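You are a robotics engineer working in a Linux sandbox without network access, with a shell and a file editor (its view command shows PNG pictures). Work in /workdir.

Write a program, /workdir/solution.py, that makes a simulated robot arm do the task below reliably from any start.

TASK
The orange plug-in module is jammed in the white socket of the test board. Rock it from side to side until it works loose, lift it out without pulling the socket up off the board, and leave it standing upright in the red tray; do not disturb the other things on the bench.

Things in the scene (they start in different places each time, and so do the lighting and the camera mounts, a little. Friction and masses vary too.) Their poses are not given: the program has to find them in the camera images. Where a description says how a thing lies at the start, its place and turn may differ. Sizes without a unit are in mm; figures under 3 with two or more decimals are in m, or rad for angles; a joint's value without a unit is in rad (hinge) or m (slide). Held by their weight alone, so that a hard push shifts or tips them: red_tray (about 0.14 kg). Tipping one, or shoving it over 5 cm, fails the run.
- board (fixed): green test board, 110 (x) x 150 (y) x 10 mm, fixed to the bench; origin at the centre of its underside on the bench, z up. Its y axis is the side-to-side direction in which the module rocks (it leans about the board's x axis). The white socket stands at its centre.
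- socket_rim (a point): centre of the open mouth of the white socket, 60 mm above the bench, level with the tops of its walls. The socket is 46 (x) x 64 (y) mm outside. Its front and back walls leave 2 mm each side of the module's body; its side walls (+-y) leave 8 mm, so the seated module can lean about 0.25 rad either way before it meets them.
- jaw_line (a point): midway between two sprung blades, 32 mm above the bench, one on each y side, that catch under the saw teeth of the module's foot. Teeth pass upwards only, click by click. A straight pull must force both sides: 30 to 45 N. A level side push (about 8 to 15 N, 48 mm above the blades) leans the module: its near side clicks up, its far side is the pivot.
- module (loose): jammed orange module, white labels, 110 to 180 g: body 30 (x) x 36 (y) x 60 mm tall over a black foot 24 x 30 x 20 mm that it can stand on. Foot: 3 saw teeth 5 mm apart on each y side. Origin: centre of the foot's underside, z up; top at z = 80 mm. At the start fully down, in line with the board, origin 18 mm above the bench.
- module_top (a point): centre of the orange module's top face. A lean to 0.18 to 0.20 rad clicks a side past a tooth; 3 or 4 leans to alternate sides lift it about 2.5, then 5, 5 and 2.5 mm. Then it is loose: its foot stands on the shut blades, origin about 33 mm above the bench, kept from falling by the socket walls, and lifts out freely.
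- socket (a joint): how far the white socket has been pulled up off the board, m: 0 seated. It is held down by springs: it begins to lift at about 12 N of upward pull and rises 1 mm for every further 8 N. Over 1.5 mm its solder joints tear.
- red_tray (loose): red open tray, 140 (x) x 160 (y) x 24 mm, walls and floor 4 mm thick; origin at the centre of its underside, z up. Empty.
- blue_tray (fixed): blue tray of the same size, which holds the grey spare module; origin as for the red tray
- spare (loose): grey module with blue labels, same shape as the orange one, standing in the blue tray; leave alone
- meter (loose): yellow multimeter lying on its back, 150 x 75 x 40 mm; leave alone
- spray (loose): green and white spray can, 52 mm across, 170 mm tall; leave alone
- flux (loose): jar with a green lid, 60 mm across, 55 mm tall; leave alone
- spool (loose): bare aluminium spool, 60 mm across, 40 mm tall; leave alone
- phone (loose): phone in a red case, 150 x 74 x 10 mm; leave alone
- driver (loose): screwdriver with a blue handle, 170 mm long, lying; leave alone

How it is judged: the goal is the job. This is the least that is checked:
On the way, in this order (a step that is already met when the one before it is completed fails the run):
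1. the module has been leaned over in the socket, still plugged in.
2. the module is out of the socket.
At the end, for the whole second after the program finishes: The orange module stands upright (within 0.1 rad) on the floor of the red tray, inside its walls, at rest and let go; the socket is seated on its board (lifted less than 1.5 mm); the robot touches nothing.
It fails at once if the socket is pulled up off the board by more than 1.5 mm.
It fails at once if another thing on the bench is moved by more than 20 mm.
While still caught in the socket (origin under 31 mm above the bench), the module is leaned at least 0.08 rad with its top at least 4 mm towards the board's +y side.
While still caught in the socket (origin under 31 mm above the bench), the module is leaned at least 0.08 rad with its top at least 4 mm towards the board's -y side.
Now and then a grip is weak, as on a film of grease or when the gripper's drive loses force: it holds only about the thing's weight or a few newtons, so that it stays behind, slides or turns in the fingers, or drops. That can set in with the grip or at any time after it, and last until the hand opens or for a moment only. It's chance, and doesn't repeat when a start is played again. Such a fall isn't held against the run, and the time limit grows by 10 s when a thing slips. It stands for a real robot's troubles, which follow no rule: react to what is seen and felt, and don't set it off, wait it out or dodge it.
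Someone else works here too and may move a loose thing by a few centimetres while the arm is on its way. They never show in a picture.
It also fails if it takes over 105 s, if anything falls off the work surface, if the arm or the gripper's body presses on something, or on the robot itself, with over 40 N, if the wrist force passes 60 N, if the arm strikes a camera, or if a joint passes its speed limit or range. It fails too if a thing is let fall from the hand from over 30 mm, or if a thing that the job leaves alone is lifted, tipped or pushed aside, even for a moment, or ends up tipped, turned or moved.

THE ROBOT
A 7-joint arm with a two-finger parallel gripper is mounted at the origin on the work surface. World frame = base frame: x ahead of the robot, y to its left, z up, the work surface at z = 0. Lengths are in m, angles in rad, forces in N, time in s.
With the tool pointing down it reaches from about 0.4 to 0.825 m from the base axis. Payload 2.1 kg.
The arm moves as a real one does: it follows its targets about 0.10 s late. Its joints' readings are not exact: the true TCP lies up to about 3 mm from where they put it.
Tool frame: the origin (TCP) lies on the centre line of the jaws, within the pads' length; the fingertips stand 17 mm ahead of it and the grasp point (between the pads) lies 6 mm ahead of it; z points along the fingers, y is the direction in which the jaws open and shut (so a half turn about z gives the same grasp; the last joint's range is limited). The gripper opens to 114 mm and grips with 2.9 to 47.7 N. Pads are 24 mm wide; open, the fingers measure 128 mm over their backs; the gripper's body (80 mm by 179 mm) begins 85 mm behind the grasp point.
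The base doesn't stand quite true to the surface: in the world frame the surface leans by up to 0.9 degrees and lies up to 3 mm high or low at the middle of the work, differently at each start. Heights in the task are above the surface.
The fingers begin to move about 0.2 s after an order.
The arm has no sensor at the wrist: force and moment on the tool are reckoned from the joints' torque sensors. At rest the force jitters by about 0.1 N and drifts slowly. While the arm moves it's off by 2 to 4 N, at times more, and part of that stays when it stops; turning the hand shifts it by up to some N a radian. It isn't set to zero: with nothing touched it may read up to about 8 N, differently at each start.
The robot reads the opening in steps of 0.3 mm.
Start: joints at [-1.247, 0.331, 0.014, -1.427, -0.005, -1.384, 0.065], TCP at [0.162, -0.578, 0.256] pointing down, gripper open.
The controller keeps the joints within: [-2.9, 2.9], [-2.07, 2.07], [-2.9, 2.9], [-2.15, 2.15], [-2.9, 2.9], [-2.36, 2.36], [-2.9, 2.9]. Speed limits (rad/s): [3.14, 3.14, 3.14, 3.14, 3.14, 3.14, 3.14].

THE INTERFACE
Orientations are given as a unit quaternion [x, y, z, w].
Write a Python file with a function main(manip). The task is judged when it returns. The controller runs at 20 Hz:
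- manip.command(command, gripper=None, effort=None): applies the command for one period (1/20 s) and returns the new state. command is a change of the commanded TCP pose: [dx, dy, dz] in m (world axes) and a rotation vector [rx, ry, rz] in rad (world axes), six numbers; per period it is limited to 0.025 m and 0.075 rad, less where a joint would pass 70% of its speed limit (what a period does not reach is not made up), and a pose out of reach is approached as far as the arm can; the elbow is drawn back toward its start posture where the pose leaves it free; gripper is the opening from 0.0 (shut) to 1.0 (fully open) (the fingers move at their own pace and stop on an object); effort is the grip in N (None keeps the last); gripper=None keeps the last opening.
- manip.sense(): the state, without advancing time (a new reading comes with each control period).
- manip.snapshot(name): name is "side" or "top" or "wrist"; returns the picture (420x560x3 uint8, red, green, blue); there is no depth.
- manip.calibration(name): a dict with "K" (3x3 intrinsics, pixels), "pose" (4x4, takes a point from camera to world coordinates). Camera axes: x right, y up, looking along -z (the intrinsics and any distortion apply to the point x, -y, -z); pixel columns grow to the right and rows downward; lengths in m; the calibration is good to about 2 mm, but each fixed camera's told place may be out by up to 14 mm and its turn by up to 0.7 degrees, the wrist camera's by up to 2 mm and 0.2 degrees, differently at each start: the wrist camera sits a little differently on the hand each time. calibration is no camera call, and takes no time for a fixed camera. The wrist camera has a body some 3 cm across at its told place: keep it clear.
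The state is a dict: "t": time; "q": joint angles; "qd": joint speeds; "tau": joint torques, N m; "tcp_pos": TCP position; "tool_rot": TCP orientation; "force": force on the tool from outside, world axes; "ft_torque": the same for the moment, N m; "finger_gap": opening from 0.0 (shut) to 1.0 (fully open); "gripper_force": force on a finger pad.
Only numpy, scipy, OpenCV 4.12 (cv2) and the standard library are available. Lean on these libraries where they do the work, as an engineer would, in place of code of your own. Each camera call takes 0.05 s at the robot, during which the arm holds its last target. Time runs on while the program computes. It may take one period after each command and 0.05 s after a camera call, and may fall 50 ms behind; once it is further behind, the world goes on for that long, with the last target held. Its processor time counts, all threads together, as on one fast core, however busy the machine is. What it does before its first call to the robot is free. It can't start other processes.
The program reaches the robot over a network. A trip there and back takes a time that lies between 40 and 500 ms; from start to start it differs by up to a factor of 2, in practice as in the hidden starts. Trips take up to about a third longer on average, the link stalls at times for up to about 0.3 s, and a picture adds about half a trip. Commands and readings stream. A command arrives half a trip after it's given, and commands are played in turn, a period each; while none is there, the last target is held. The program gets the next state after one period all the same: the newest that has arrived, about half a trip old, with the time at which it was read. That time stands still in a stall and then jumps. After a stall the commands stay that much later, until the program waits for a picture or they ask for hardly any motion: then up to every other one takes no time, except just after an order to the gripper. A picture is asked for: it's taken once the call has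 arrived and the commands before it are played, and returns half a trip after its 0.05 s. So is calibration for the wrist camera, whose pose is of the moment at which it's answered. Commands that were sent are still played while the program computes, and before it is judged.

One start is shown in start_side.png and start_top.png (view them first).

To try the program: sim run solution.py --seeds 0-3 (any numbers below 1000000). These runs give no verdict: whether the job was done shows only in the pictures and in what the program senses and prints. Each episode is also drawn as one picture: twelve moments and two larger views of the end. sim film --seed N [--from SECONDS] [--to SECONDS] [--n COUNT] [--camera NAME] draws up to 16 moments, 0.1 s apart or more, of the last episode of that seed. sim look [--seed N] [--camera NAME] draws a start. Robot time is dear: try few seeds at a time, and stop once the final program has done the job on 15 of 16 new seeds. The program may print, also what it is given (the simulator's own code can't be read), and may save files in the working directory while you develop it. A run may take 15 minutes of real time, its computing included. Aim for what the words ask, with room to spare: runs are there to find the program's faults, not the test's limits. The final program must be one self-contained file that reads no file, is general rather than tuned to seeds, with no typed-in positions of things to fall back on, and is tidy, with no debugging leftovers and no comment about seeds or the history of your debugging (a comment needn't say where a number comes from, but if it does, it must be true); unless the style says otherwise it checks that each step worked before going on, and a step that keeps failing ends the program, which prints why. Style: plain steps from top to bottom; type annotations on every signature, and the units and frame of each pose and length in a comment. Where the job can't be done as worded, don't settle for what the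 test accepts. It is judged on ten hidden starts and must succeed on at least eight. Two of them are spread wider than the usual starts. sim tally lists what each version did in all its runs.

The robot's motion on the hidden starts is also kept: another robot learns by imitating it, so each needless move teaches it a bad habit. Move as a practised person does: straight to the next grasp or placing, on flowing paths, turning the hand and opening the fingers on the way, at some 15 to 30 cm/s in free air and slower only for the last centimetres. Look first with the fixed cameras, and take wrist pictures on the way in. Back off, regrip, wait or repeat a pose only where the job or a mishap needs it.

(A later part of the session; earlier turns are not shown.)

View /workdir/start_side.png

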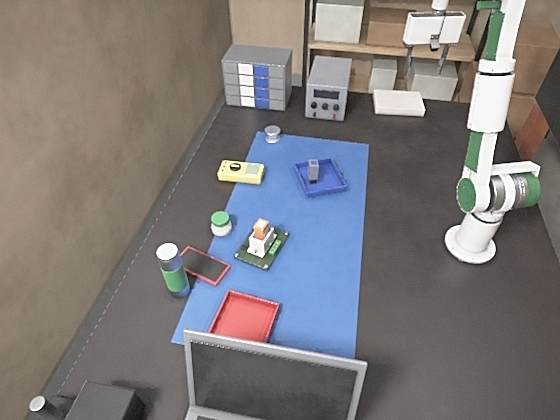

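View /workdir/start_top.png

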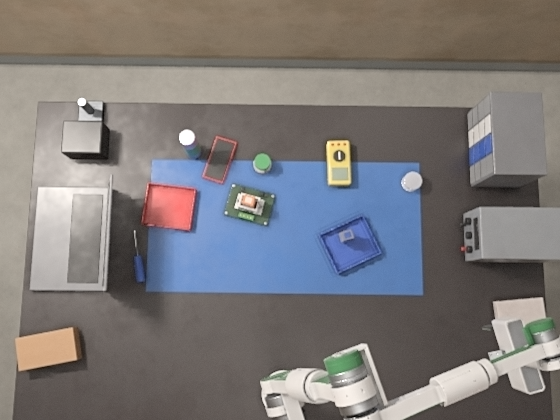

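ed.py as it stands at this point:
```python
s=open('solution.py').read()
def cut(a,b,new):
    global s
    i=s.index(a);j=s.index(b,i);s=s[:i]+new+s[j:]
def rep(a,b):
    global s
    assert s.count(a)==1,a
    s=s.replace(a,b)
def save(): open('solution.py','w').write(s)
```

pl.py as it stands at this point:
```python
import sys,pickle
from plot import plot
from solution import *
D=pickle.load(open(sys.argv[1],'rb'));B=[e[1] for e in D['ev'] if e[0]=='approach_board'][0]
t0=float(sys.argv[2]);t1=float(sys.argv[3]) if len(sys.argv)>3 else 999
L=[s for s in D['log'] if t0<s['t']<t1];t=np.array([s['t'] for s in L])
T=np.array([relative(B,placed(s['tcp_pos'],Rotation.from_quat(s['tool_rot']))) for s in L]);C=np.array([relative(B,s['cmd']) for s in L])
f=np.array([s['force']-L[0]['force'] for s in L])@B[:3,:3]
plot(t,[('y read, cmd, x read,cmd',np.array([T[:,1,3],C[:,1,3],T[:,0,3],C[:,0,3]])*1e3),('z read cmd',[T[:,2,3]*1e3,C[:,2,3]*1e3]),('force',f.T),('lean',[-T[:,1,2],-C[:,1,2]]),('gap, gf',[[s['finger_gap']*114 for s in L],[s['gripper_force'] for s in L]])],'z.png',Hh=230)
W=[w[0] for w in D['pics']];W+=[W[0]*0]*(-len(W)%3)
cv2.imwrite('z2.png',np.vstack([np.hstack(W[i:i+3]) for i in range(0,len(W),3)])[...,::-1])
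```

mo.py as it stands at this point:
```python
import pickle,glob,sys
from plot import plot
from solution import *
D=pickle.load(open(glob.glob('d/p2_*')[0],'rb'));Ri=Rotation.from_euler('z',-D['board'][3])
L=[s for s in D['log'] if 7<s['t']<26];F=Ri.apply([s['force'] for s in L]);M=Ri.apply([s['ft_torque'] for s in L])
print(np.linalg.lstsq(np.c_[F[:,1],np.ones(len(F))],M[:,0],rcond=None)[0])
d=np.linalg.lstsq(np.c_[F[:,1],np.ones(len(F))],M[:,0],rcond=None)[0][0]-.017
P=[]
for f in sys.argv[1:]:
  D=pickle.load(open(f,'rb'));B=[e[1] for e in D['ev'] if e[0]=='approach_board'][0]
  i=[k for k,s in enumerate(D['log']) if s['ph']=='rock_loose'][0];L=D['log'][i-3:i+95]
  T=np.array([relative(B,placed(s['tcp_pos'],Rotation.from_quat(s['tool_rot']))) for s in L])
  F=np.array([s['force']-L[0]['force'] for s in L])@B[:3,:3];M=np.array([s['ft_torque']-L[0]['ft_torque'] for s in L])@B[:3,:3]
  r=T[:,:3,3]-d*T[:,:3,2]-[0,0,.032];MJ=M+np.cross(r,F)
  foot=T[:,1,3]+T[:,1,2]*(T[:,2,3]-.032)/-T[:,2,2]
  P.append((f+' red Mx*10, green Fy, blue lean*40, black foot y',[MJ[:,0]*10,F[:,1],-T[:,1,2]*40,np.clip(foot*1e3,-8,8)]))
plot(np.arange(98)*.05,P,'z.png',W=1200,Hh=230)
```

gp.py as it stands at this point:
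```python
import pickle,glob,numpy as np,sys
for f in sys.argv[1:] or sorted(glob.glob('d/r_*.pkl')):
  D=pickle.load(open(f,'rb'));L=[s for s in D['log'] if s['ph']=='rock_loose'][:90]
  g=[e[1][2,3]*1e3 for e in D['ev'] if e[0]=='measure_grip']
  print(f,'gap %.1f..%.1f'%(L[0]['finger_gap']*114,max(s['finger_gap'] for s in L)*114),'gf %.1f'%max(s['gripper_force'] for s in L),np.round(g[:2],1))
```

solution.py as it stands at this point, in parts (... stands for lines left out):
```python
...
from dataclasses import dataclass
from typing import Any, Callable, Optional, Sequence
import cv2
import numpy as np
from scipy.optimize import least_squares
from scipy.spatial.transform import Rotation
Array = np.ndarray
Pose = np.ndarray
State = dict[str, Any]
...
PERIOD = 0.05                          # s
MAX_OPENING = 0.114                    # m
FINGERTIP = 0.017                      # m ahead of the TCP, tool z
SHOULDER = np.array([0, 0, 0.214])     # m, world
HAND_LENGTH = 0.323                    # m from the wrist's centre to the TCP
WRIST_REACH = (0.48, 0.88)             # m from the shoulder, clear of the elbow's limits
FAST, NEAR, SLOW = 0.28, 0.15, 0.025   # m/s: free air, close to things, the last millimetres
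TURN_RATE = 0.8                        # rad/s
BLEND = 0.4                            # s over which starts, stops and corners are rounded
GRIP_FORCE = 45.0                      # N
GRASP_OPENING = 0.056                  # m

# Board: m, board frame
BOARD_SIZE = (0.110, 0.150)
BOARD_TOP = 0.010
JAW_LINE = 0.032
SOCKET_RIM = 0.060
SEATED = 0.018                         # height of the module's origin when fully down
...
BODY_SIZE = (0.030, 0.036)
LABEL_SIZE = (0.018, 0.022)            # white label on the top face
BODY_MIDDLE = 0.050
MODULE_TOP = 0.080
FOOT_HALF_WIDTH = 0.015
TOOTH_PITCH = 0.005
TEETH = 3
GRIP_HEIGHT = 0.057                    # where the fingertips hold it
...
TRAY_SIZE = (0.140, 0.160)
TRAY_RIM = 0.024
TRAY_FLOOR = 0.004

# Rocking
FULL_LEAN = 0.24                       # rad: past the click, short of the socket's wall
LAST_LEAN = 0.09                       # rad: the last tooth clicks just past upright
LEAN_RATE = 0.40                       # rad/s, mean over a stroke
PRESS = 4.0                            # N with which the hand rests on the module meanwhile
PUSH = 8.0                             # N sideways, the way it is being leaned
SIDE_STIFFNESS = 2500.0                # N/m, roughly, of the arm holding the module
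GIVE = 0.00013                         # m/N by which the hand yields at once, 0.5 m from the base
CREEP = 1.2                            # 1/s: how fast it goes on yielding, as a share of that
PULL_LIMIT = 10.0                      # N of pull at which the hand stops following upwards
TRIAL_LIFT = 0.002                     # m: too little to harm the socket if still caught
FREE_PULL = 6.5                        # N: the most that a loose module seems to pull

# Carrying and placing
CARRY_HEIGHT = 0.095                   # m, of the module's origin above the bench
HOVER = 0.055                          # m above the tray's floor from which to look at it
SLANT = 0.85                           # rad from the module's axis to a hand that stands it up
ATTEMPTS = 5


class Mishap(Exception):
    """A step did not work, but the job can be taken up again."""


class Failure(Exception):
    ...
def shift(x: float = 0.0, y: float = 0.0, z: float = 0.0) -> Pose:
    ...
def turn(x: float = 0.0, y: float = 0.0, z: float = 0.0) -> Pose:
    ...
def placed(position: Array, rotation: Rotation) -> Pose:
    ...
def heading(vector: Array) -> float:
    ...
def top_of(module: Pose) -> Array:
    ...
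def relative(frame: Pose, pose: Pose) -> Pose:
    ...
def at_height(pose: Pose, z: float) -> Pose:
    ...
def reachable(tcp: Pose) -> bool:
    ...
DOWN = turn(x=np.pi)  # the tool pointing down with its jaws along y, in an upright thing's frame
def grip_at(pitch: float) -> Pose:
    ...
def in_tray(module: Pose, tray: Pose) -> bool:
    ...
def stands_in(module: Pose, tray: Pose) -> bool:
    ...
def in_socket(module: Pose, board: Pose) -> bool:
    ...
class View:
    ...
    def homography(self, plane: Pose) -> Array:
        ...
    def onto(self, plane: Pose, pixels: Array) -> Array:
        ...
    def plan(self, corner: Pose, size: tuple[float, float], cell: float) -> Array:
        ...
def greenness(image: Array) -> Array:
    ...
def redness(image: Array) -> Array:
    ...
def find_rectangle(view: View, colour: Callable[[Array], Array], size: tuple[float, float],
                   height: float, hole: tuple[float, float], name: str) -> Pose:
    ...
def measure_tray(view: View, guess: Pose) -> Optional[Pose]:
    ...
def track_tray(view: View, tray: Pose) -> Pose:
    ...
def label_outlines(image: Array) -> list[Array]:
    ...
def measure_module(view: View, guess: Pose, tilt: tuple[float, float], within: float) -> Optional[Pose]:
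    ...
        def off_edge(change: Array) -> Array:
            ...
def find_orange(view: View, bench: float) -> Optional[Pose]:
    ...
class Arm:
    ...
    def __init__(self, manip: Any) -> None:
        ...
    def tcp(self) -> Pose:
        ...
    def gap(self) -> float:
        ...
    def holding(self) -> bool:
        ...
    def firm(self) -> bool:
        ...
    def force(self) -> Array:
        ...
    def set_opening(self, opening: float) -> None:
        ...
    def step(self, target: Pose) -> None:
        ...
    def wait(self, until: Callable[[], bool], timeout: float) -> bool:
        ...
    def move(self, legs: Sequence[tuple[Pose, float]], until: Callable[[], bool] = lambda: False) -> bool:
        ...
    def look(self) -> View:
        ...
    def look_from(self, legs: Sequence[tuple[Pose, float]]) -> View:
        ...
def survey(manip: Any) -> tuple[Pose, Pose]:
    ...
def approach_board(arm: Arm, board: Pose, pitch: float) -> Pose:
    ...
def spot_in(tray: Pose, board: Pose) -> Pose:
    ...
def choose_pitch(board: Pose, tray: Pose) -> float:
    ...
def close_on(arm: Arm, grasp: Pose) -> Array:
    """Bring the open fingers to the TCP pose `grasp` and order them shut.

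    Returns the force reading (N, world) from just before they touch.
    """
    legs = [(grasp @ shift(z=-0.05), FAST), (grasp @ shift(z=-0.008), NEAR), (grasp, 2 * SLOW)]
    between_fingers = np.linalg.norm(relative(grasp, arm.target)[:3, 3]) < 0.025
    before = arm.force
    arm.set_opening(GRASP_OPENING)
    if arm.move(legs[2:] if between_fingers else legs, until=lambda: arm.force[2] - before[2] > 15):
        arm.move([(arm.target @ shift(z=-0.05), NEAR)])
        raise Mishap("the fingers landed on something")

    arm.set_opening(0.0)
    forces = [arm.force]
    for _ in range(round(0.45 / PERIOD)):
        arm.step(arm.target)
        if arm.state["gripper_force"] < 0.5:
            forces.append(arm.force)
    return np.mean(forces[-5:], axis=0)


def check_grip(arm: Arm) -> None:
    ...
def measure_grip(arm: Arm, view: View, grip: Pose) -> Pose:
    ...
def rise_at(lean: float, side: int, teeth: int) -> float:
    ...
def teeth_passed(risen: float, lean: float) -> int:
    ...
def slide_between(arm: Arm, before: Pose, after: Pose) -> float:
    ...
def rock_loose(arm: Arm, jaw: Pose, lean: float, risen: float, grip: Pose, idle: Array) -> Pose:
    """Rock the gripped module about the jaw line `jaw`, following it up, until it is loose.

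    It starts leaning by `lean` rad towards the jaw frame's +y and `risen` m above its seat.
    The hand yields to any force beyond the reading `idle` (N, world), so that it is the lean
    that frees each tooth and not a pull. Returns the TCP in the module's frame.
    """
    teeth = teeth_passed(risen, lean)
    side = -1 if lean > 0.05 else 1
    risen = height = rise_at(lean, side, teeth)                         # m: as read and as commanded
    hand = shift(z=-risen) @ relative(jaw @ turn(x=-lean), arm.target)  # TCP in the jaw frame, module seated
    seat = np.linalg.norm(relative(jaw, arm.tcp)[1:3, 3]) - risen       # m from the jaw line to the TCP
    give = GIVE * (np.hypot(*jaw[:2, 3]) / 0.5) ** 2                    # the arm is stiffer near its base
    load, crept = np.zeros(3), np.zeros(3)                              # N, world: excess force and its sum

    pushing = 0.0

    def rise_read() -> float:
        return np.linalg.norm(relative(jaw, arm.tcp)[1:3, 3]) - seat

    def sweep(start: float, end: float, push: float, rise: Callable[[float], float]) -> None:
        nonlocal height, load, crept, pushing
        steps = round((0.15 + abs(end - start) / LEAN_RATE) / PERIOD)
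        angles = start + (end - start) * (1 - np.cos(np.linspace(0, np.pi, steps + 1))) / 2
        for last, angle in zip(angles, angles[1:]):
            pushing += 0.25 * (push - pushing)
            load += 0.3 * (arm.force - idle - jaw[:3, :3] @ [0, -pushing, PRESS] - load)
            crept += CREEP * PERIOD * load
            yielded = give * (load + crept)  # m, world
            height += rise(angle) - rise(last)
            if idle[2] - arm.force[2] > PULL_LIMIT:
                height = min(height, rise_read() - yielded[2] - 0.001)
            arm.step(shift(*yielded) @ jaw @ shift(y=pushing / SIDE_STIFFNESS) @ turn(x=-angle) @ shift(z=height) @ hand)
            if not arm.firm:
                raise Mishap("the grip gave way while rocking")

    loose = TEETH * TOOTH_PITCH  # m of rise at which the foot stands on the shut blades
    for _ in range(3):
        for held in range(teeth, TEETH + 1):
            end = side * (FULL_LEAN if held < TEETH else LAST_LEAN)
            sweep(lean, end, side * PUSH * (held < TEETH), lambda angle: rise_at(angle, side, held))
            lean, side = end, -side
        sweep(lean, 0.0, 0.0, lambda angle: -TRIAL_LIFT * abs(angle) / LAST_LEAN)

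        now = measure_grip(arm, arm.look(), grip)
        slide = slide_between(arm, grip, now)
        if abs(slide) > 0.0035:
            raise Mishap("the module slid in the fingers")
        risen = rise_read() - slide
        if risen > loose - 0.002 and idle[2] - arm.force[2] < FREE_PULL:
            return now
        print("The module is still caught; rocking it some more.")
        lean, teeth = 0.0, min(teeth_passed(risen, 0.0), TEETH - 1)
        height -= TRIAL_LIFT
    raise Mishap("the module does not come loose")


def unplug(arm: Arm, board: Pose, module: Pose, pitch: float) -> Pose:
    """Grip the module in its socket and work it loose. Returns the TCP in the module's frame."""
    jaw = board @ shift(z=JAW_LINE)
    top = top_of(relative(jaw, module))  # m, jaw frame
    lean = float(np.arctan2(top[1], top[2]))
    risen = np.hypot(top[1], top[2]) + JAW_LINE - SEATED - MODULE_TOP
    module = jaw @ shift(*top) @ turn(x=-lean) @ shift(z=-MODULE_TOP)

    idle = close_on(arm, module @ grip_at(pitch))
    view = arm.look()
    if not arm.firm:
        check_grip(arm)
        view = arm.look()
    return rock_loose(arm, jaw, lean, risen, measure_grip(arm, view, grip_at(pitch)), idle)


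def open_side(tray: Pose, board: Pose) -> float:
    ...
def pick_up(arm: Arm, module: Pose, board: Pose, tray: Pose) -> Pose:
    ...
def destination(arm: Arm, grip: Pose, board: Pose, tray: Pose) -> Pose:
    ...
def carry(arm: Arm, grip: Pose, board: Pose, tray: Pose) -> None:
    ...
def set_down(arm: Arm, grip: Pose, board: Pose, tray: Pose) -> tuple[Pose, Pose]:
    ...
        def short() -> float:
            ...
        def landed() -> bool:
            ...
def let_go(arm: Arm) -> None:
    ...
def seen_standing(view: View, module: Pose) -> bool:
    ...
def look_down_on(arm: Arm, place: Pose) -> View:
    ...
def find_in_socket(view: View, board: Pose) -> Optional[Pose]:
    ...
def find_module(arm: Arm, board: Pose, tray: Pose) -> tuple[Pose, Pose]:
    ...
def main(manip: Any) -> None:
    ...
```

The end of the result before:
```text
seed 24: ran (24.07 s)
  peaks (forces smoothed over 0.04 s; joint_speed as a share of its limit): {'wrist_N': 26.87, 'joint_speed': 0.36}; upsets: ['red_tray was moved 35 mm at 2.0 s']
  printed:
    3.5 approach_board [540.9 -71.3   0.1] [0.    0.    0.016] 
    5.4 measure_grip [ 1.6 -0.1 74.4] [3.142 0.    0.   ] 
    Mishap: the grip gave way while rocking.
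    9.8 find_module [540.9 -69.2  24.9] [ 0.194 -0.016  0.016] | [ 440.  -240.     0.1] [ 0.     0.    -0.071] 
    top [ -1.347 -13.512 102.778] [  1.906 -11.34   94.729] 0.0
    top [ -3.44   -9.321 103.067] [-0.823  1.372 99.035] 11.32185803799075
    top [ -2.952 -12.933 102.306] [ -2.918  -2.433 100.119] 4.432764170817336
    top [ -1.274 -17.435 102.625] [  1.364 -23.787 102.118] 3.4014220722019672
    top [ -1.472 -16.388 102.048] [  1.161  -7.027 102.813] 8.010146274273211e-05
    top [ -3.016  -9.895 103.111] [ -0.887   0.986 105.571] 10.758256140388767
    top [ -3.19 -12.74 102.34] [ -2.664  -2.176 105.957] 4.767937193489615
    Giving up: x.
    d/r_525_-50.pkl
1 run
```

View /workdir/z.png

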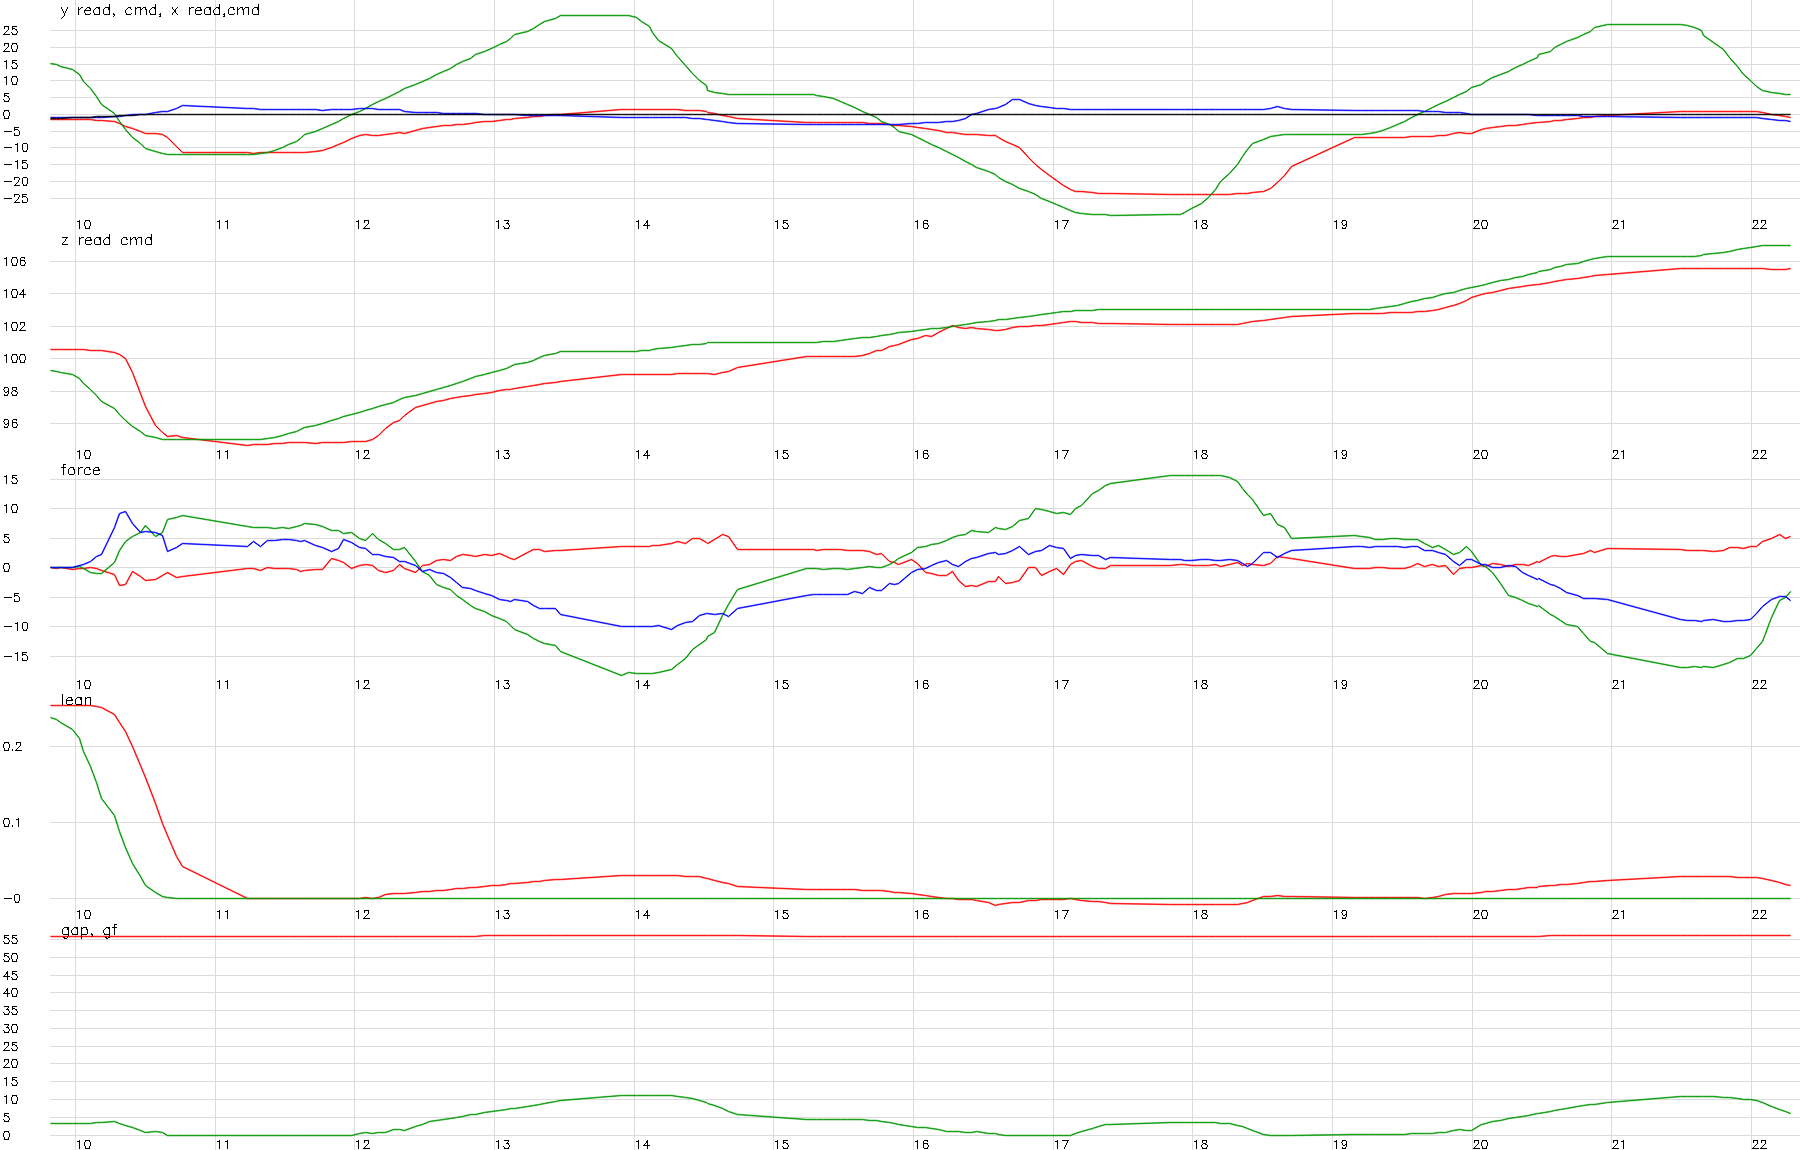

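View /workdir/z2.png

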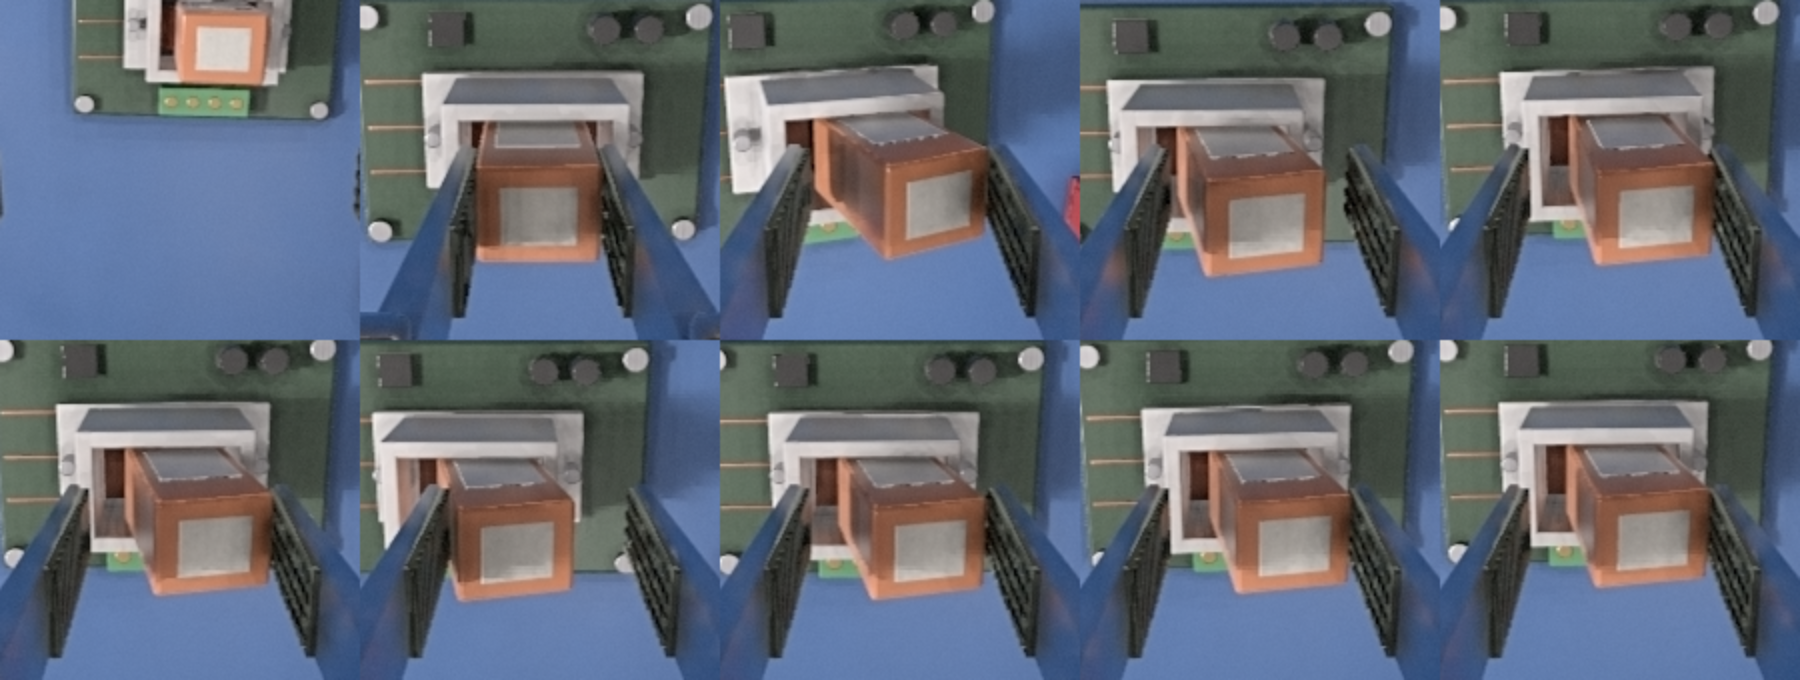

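```bash
cd /workdir; python3 - <<'E'
from ed import *
rep("SIDE_STIFFNESS = 2500.0","SIDE_STIFFNESS = 1400.0")
save()
t=ed_s=open('solution.py').read()
t=t.replace("    loose = TEETH * TOOTH_PITCH  # m","    if PRY:\n        sweep(lean, -side*PRY, -side*PUSH, lambda a: 0.0)\n        sweep(-side*PRY, lean, 0., lambda a: 0.0)\n    loose = TEETH * TOOTH_PITCH  # m")
open('tmp.py','w').write(t)
E
cat tmp.py harness.py - > dev2.py <<'E'
PUSH=0.;ATTEMPTS=2;PRY=0
def HOOK(arm):
    global PUSH,PRY
    if PH[0]=='let_go': PUSH=8.;PRY=.37
E
sim run dev2.py --seeds 24 | grep -v -E "close_on|choose_pitch|drawn|measure_tray"; python3 pl.py d/r_525_-50.pkl 11.5 18
```

View /workdir/z.png

```text
seed 24: ran (24.88 s)
  peaks (forces smoothed over 0.04 s; joint_speed as a share of its limit): {'wrist_N': 23.78, 'joint_speed': 0.48}; upsets: ['red_tray was moved 35 mm at 2.0 s']
  printed:
    3.5 approach_board [540.9 -71.3   0.1] [0.    0.    0.016] 
    5.4 measure_grip [ 1.6 -0.1 74.4] [3.142 0.    0.   ] 
    Mishap: the grip gave way while rocking.
    9.8 find_module [540.9 -69.2  24.9] [ 0.194 -0.016  0.016] | [ 440.  -240.     0.1] [ 0.     0.    -0.071] 
    12.0 measure_grip [ 1.9  0.3 75.4] [3.142 0.    0.   ] 
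    16.1 measure_grip [ 1.4  0.1 75.4] [3.142 0.    0.   ] 
    The module is still caught; rocking it some more.
    20.0 measure_grip [ 1.6  1.7 73.2] [3.142 0.    0.   ] 
    The module is still caught; rocking it some more.
    22.6 measure_grip [ 1.8  1.6 74.3] [3.142 0.    0.   ] 
    The module is still caught; rocking it some more.
    Mishap: the module does not come loose.
    23.5 find_module [538.7 -71.5  29. ] [ 0.231 -0.003  0.01 ] | [ 440.  -240.     0.1] [ 0.     0.    -0.071] 
    Giving up: the module does not stand in the tray after 2 attempts.
    d/r_525_-50.pkl
1 run
```

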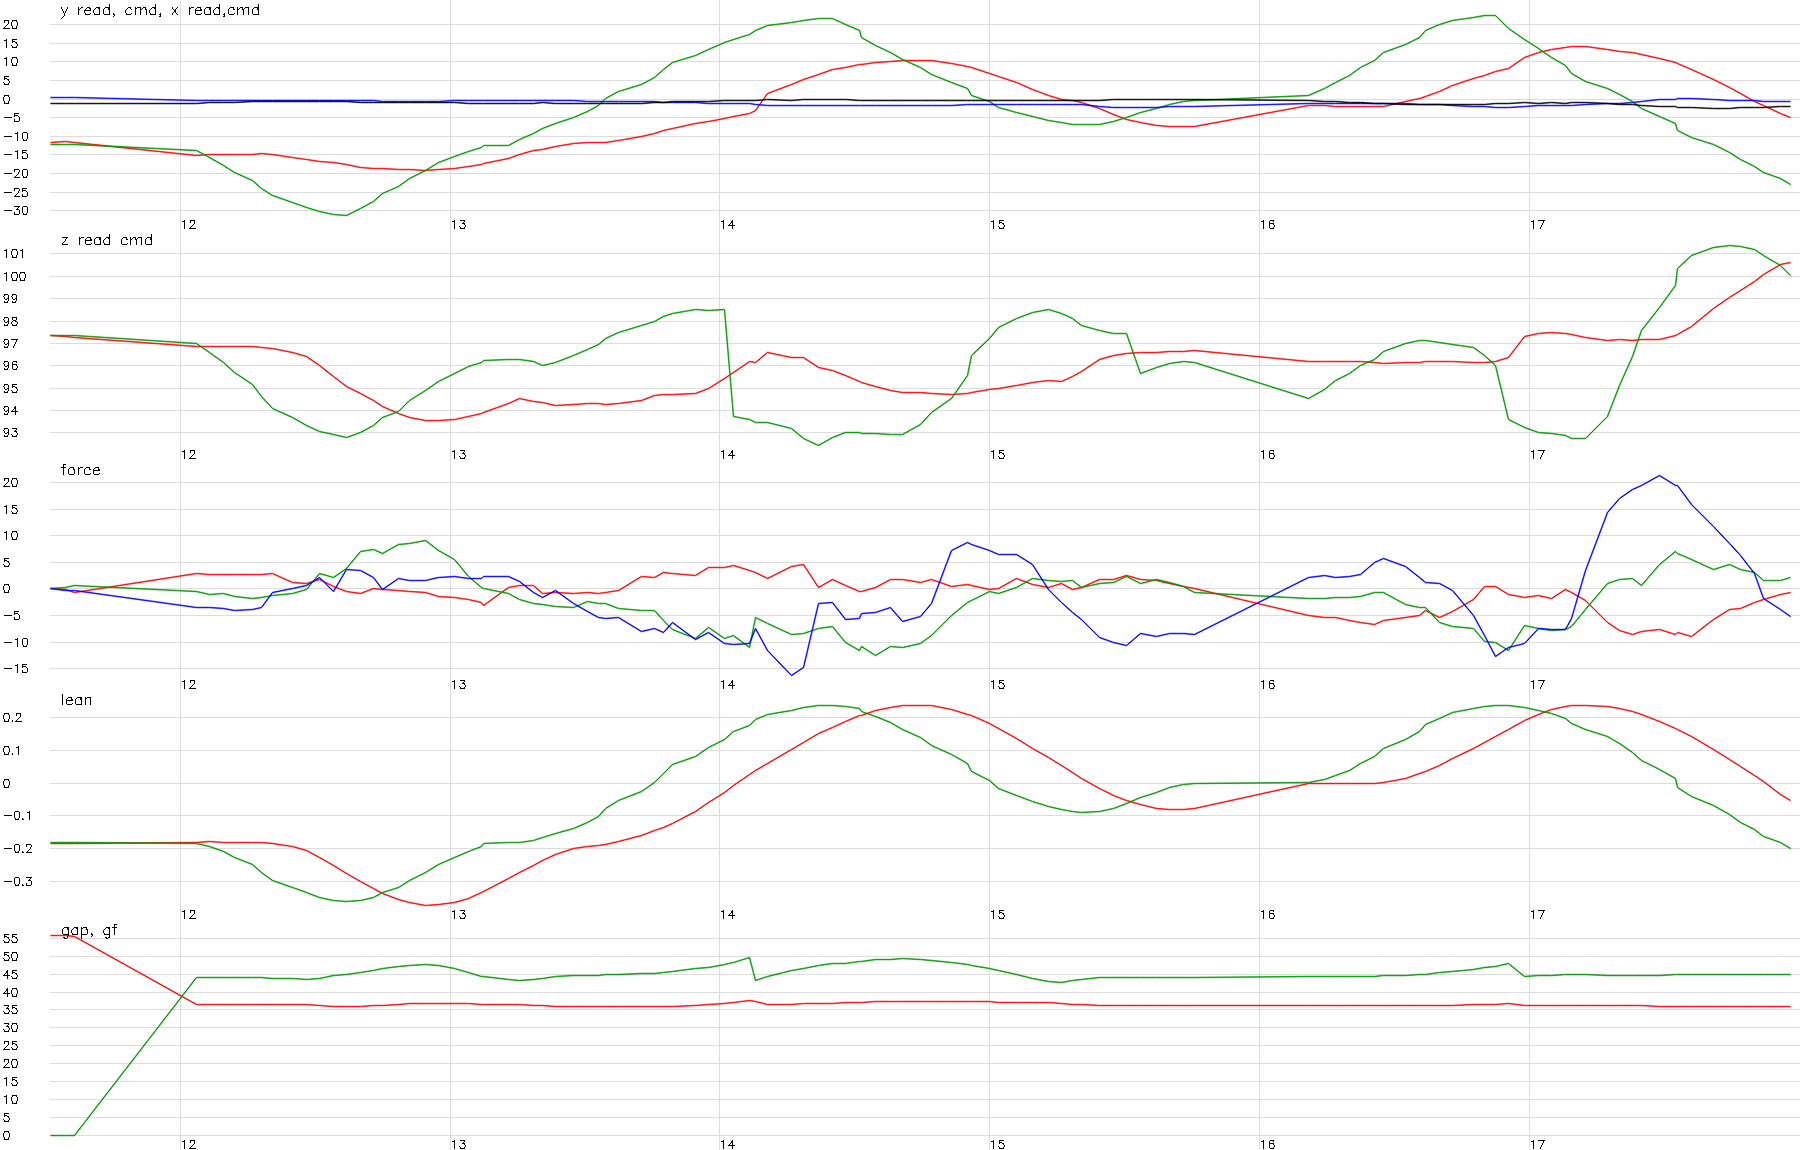

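```bash
cd /workdir; python3 - <<'E'
from ed import *
rep("    pushing = 0.0\n\n    def rise_read()","    def rise_read()")
rep("excess force and its sum\n","excess force and its sum\n    pushing = 0.0                                                       # N, along the jaw frame's y\n")
rep("PUSH = 8.0                             # N sideways, the way it is being leaned","PUSH = 8.0                             # N sideways with each lean, to keep the foot on its pivot")
rep("ATTEMPTS = 5","ATTEMPTS = 6")
rep('''    The hand yields to any force beyond the reading `idle` (N, world), so that it is the lean
    that frees each tooth and not a pull. Returns the TCP in the module's frame.
''','''    The hand rests on it, pushes it the way it is to lean and yields to any other force, reckoned
    from the reading `idle` (N, world). So it is the lean that frees each tooth, never a pull.
    Returns the TCP in the module's frame.
''')
rep("            arm.step(shift(*yielded) @ jaw @ shift(y=pushing / SIDE_STIFFNESS) @ turn(x=-angle) @ shift(z=height) @ hand)","            pivot = shift(*yielded) @ jaw @ shift(y=pushing / SIDE_STIFFNESS)\n            arm.step(pivot @ turn(x=-angle) @ shift(z=height) @ hand)")
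rep('''            end = side * (FULL_LEAN if held < TEETH else LAST_LEAN)
            sweep(lean, end, side * PUSH * (held < TEETH), lambda''','''            end, push = (side * FULL_LEAN, side * PUSH) if held < TEETH else (side * LAST_LEAN, 0.0)
            sweep(lean, end, push, lambda''')
save()
E
cat solution.py harness.py > dev.py; for s in 24 44 27; do sim run dev.py --seeds $s | grep -v -E "close_on|choose_pitch|drawn|measure_"; done; python3 mo.py d/r_525_-50.pkl d/r_435_25.pkl d/r_650_-150.pkl; python3 gp.py d/r_525_-50.pkl d/r_435_25.pkl d/r_650_-150.pkl
```

View /workdir/z.png

```text
seed 24: ran (17.5 s)
  peaks (forces smoothed over 0.04 s; joint_speed as a share of its limit): {'wrist_N': 16.3, 'joint_speed': 0.32}; upsets: ['red_tray was moved 35 mm at 2.0 s']
  printed:
    3.5 approach_board [540.9 -71.3   0.1] [0.    0.    0.016] 
    10.7 rock_loose [ 1.5 -0.1 74.2] [3.142 0.    0.   ] 
       F min [-6.3 -5.9 -9.7] max [ 1.3  6.2 14.1] end [ 0.  -3.4 -0.8] rise 14.9 q4 -1.84
    14.4 set_down [ 429.4 -259.     1.6] [ 0.     0.    -0.047] | [ 428.7 -273.8   -2.4] [ 0.     0.    -0.047] landed [ 427.1 -259.8    0.2] [ 0.001  0.005 -0.049]
    Done: the module stands in the red tray.
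    d/r_525_-50.pkl
1 run
seed 44: ran (20.77 s)
  peaks (forces smoothed over 0.04 s; joint_speed as a share of its limit): {'wrist_N': 15.74, 'joint_speed': 0.46}
  printed:
    3.8 approach_board [426.6  20.1   2.6] [0.    0.    0.479] 
    Mishap: the grip gave way while rocking.
    7.0 find_module [424.5  18.5  17.9] [-0.019 -0.002  0.478] | [ 455.  -320.     2.6] [ 0.     0.    -0.071] 
    13.7 rock_loose [ 1.9 -0.1 72.9] [3.142 0.12  0.   ] 
       F min [-4.8 -5.5 -3.5] max [2.6 5.6 7.8] end [ 0.1 -1.5 -1.3] rise 13.9 q4 -2.09
    17.4 set_down [ 449.  -301.3    6.5] [ 0.     0.    -0.049] | [ 447.8 -326.6    2.5] [ 0.     0.    -0.049] landed [ 449.2 -301.7    9.9] [-0.     0.001 -0.048]
    Done: the module stands in the red tray.
    d/r_435_25.pkl
1 run
seed 27: ran (19.56 s)
  peaks (forces smoothed over 0.04 s; joint_speed as a share of its limit): {'wrist_N': 16.94, 'joint_speed': 0.29}; upsets: ['red_tray was moved 32 mm at 13.4 s']
  printed:
    3.9 approach_board [ 641.4 -145.9    2.7] [ 0.     0.    -0.177] 
    11.3 rock_loose [ 1.   2.5 73.9] [3.142 0.    0.   ] 
       F min [ -5.   -6.1 -10.1] max [ 2.7 10.8 12.3] end [-2.  -0.9 -4.1] rise 15.5 q4 -1.50
    16.1 set_down [525.1 373.2   7.8] [ 0.     0.    -0.191] | [532.7 412.5   3.8] [ 0.     0.    -0.191] landed [525.1 373.5   8.7] [ 0.    0.   -0.19]
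    Done: the module stands in the red tray.
    d/r_650_-150.pkl
1 run
[ 0.21859377 -0.05272706]
d/r_525_-50.pkl gap 35.9..35.9 gf 45.1 [74.4 74.2]
d/r_435_25.pkl gap 35.9..36.2 gf 45.0 [75.9 73. ]
d/r_650_-150.pkl gap 35.9..35.9 gf 45.1 [73.5 73.9]
```

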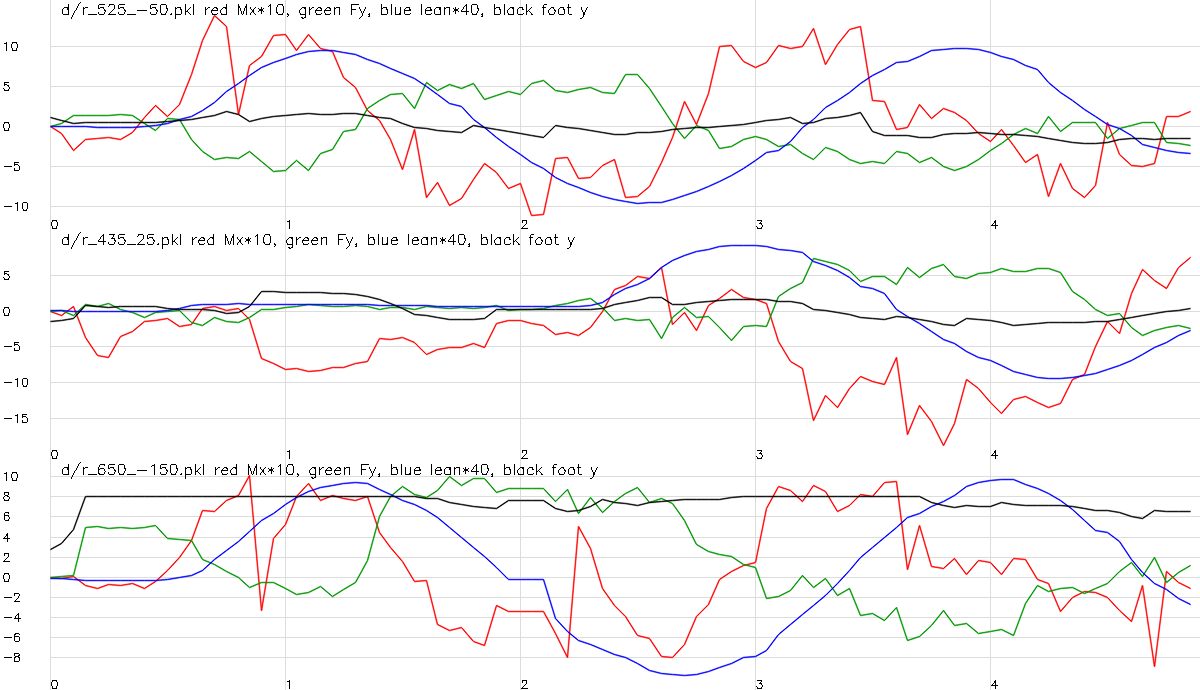

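```bash
cd /workdir; cat > ye.py <<'E'
import pickle,glob,sys
from solution import *
np.set_printoptions(precision=1,suppress=True,linewidth=170)
for f in sys.argv[1:] or sorted(glob.glob('d/r_*.pkl')):
  D=pickle.load(open(f,'rb'));B=[e[1] for e in D['ev'] if e[0]=='approach_board'][0];L=D['log']
  p=lambda s:relative(B,shift(*s['tcp_pos']))[:3,3]*1e3
  i=[k for k,s in enumerate(L) if s['ph']=='rock_loose'][0];j=[k for k,s in enumerate(L) if s['ph']=='close_on'][0]
  s0=D['pics'][0][3];g=[e[1][1,3]*1e3 for e in D['ev'] if e[0]=='measure_grip'][0]
  print(f[4:-4].ljust(9),'gripped %5.1f inhand %4.1f'%(p(L[i])[1],g),'free',np.array([p(s)[1] for s in L[i-9:i:2]]),'around pic',np.array([p(s)[1]-p(s0)[1] for s in L[j-1:j+7]]),'qd %.3f'%abs(s0['qd']).max())
E
python3 ye.py
```

```text
420_175   gripped  -0.2 inhand  0.8 free [ 0.6  0.9  0.6  0.2 -0.2] around pic [-56.3  -0.7  -1.9  -2.9  -3.2  -1.6  -0.9  -0.1] qd 0.067
435_25    gripped   0.7 inhand -0.2 free [-1.6 -1.4 -1.5 -1.3 -1. ] around pic [-29.7   0.    0.    0.   -3.4  -3.   -2.9  -3.1] qd 0.051
449_-25   gripped   2.0 inhand  1.2 free [ 0.9  0.7 -0.  -0.1  0.2] around pic [-49.4  -0.5  -1.   -1.6  -2.4  -2.9  -2.5  -2.3] qd 0.017
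454_-130  gripped  -0.1 inhand -0.1 free [ 2.3  0.9 -0.6 -2.3 -3.2] around pic [-39.8  -0.5  -1.5  -2.6  -3.6  -4.6  -3.6  -3. ] qd 0.031
470_0     gripped  -0.1 inhand  1.4 free [0.7 2.2 2.5 1.3 0.4] around pic [-83.5  -0.1  -0.2  -0.3  -0.4  -0.4  -0.4  -0.5] qd 0.037
470_140   gripped   0.0 inhand  1.0 free [-0.9 -0.6  0.1  0.2  0. ] around pic [-65.1  -0.9  -1.9  -2.9  -3.3  -2.9  -1.9  -1.6] qd 0.038
475_-65   gripped   2.5 inhand  2.7 free [-1.1 -0.8 -0.4  0.1  0.7] around pic [-23.6  -0.2  -0.4  -0.5  -0.5  -0.6  -0.7  -0.7] qd 0.029
495_-109  gripped   2.8 inhand  1.9 free [0.9 1.2 1.5 2.2 2.5] around pic [-20.6  -0.7  -1.3  -1.9  -3.3  -3.8  -1.9  -1.1] qd 0.036
500_-125  gripped   1.4 inhand  1.2 free [-3.3 -2.8 -1.3  0.7  2.1] around pic [-44.1  -0.8  -1.6  -2.   -4.3  -4.2  -3.2  -2.4] qd 0.040
505_64    gripped   0.6 inhand  0.3 free [0.  0.9 1.7 3.  2.1] around pic [-50.5  -0.6  -1.4  -2.3  -2.8  -3.1  -1.6  -0.5] qd 0.047
510_79    gripped   1.5 inhand  0.8 free [-0.4 -0.3 -0.1  0.   0.1] around pic [-27.2  -1.3  -3.1  -4.5  -3.5  -2.4  -1.8  -1.2] qd 0.067
520_130   gripped   4.2 inhand  1.5 free [3.2 2.9 2.9 2.4 1.8] around pic [-50.4  -1.4  -0.9   0.    0.4   0.6   0.6   0.7] qd 0.068
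520_40    gripped   2.0 inhand  0.9 free [1.7 1.2 1.1 1.  0.7] around pic [-57.1  -1.9  -3.7  -2.8  -1.7  -0.9  -0.8  -0.6] qd 0.071
525_-50   gripped   0.4 inhand -0.1 free [-1.2  3.4  1.9  1.1  0.4] around pic [-20.7  -0.5  -0.7  -0.7  -0.8  -0.8  -0.9  -1. ] qd 0.045
540_-114  gripped   2.7 inhand  0.0 free [-2.  -1.7 -1.3 -0.7 -0.1] around pic [-12.3  -1.   -2.2  -3.6  -4.5  -3.8  -3.4  -3.3] qd 0.060
540_54    gripped   2.7 inhand  1.0 free [3.5 5.4 3.9 2.2 1.5] around pic [-35.8  -1.   -2.3  -3.1  -3.4  -2.5  -1.7  -0.3] qd 0.057
545_-60   gripped  -0.2 inhand -0.5 free [0.9 4.4 3.7 1.7 0.7] around pic [-47.5  -0.5  -1.1  -1.5  -2.1  -2.8  -3.   -2.6] qd 0.022
545_109   gripped   7.5 inhand  1.3 free [5.6 4.7 4.8 4.9 4.6] around pic [-39.9   0.2   0.8   1.2   1.3   1.3   1.9   3.5] qd 0.106
560_5     gripped   4.3 inhand  2.2 free [-0.7  0.4  1.9  3.5  4. ] around pic [-27.   -2.7  -4.1  -3.4  -2.8  -1.8  -1.1  -0. ] qd 0.071
565_0     gripped   4.4 inhand  1.2 free [1.8 1.7 1.8 1.8 1.7] around pic [-25.1  -2.1  -3.4  -2.6  -1.2  -0.4   0.3   0.8] qd 0.097
570_5     gripped   3.2 inhand -0.0 free [1.  1.3 1.6 1.8 3.4] around pic [-7.1 -3.1 -1.5 -0.9 -0.3 -0.2 -0.1 -0.1] qd 0.111
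580_69    gripped   3.9 inhand  0.5 free [4.2 4.3 3.4 2.5 1.9] around pic [-18.   -1.6  -1.7  -0.6  -0.1   0.9   2.1   2.9] qd 0.056
595_59    gripped   2.3 inhand  1.9 free [0.7 2.1 3.7 2.8 1. ] around pic [-39.   -1.5  -4.1  -4.1  -2.7  -1.3  -0.6  -0.3] qd 0.071
605_64    gripped   9.6 inhand  1.4 free [5.3 5.3 5.  5.1 5.2] around pic [-18.5   0.3   1.7   2.7   3.3   3.6   4.2   4.5] qd 0.032
635_89    gripped   6.7 inhand -0.4 free [0.6 0.6 6.1 8.  7.5] around pic [-67.   -0.    1.6   2.2   2.7   3.3   3.8   4.3] qd 0.058
650_-150  gripped   8.3 inhand  2.4 free [2.2 2.  2.1 2.6 4.5] around pic [-50.9  -1.7  -2.6  -2.2  -0.5   0.8   1.8   2. ] qd 0.087
685_79    gripped   8.0 inhand  1.1 free [2.9 3.4 3.7 3.8 3.6] around pic [-53.   -2.3  -0.9   0.8   2.1   2.3   2.3   2.1] qd 0.064
```

```bash
cd /workdir; python3 - <<'E'
from ed import *
rep("GRASP_OPENING = 0.056","GRASP_OPENING = 0.062")
rep('''    forces = [arm.force]
    for _ in range(round(0.45 / PERIOD)):
        arm.step(arm.target)
        if arm.state["gripper_force"] < 0.5:
            forces.append(arm.force)
''','''    forces, free = [arm.force], arm.tcp
    for _ in range(round(0.5 / PERIOD)):
        arm.step(arm.target)
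        if arm.state["gripper_force"] < 0.5:
            forces.append(arm.force)
            free = arm.tcp
    arm.target = arm.target @ shift(y=relative(arm.target, free)[1, 3])  # tied to the reading along the jaws
''')
rep('''    return rock_loose(arm, jaw, lean, risen, measure_grip(arm, view, grip_at(pitch)), idle)
''','''    grip = measure_grip(arm, view, grip_at(pitch))

    # Shutting has drawn the hand to the module's true centre: go by that, to start unloaded.
    arm.step(arm.target @ shift(y=relative(arm.target, arm.tcp)[1, 3]))
    jaw = jaw @ shift(y=relative(module, arm.tcp)[1, 3])
    return rock_loose(arm, jaw, lean, risen, grip, idle)
''')
save()
E
awk 'length>120' solution.py; cat solution.py harness.py > dev.py; for s in 22 21; do sim run dev.py --seeds $s | grep -v -E "close_on|choose_pitch|drawn|measure_"; done; python3 mo.py d/r_605_64.pkl d/r_685_79.pkl; python3 gp.py d/r_605_64.pkl d/r_685_79.pkl
```

View /workdir/z.png

```text
seed 22: ran (18.47 s)
  peaks (forces smoothed over 0.04 s; joint_speed as a share of its limit): {'wrist_N': 15.04, 'joint_speed': 0.34}
  printed:
    4.1 approach_board [608.6  61.1  -0.3] [0.    0.    0.152] 
    11.7 rock_loose [ 0.9  1.4 73.1] [3.142 0.    0.   ] 
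       F min [-7.1 -5.8 -7.6] max [ 2.   6.7 13.5] end [ 0.7 -3.5 -3.7] rise 14.9 q4 -1.65
    15.2 set_down [452.3 305.6   1.9] [ 0.     0.    -0.251] | [458.8 330.9  -2.1] [ 0.     0.    -0.251] landed [452.4 305.3   3.5] [-0.    0.   -0.25]
    Done: the module stands in the red tray.
    d/r_605_64.pkl
1 run
seed 21: ran (19.2 s)
  peaks (forces smoothed over 0.04 s; joint_speed as a share of its limit): {'wrist_N': 15.93, 'joint_speed': 0.27}
  printed:
    4.4 approach_board [669.3  55.4   2.7] [ 0.     0.    -0.422] 
    11.7 rock_loose [ 4.   1.1 72.7] [3.142 0.    0.   ] 
       F min [-6.3 -7.  -8.9] max [2.2 4.7 9.4] end [ 1.8 -0.9 -3.6] rise 16.4 q4 -1.56
    15.9 set_down [ 404.5 -399.7    8.9] [0.    0.    0.109] | [ 408.9 -439.4    4.9] [0.    0.    0.109] landed [ 402.8 -399.1   12.9] [0.003 0.004 0.108]
    Done: the module stands in the red tray.
    d/r_685_79.pkl
1 run
[ 0.21859377 -0.05272706]
d/r_605_64.pkl gap 35.9..35.9 gf 45.0 [73.  73.1]
d/r_685_79.pkl gap 35.9..35.9 gf 45.0 [72.7 72.7]
```

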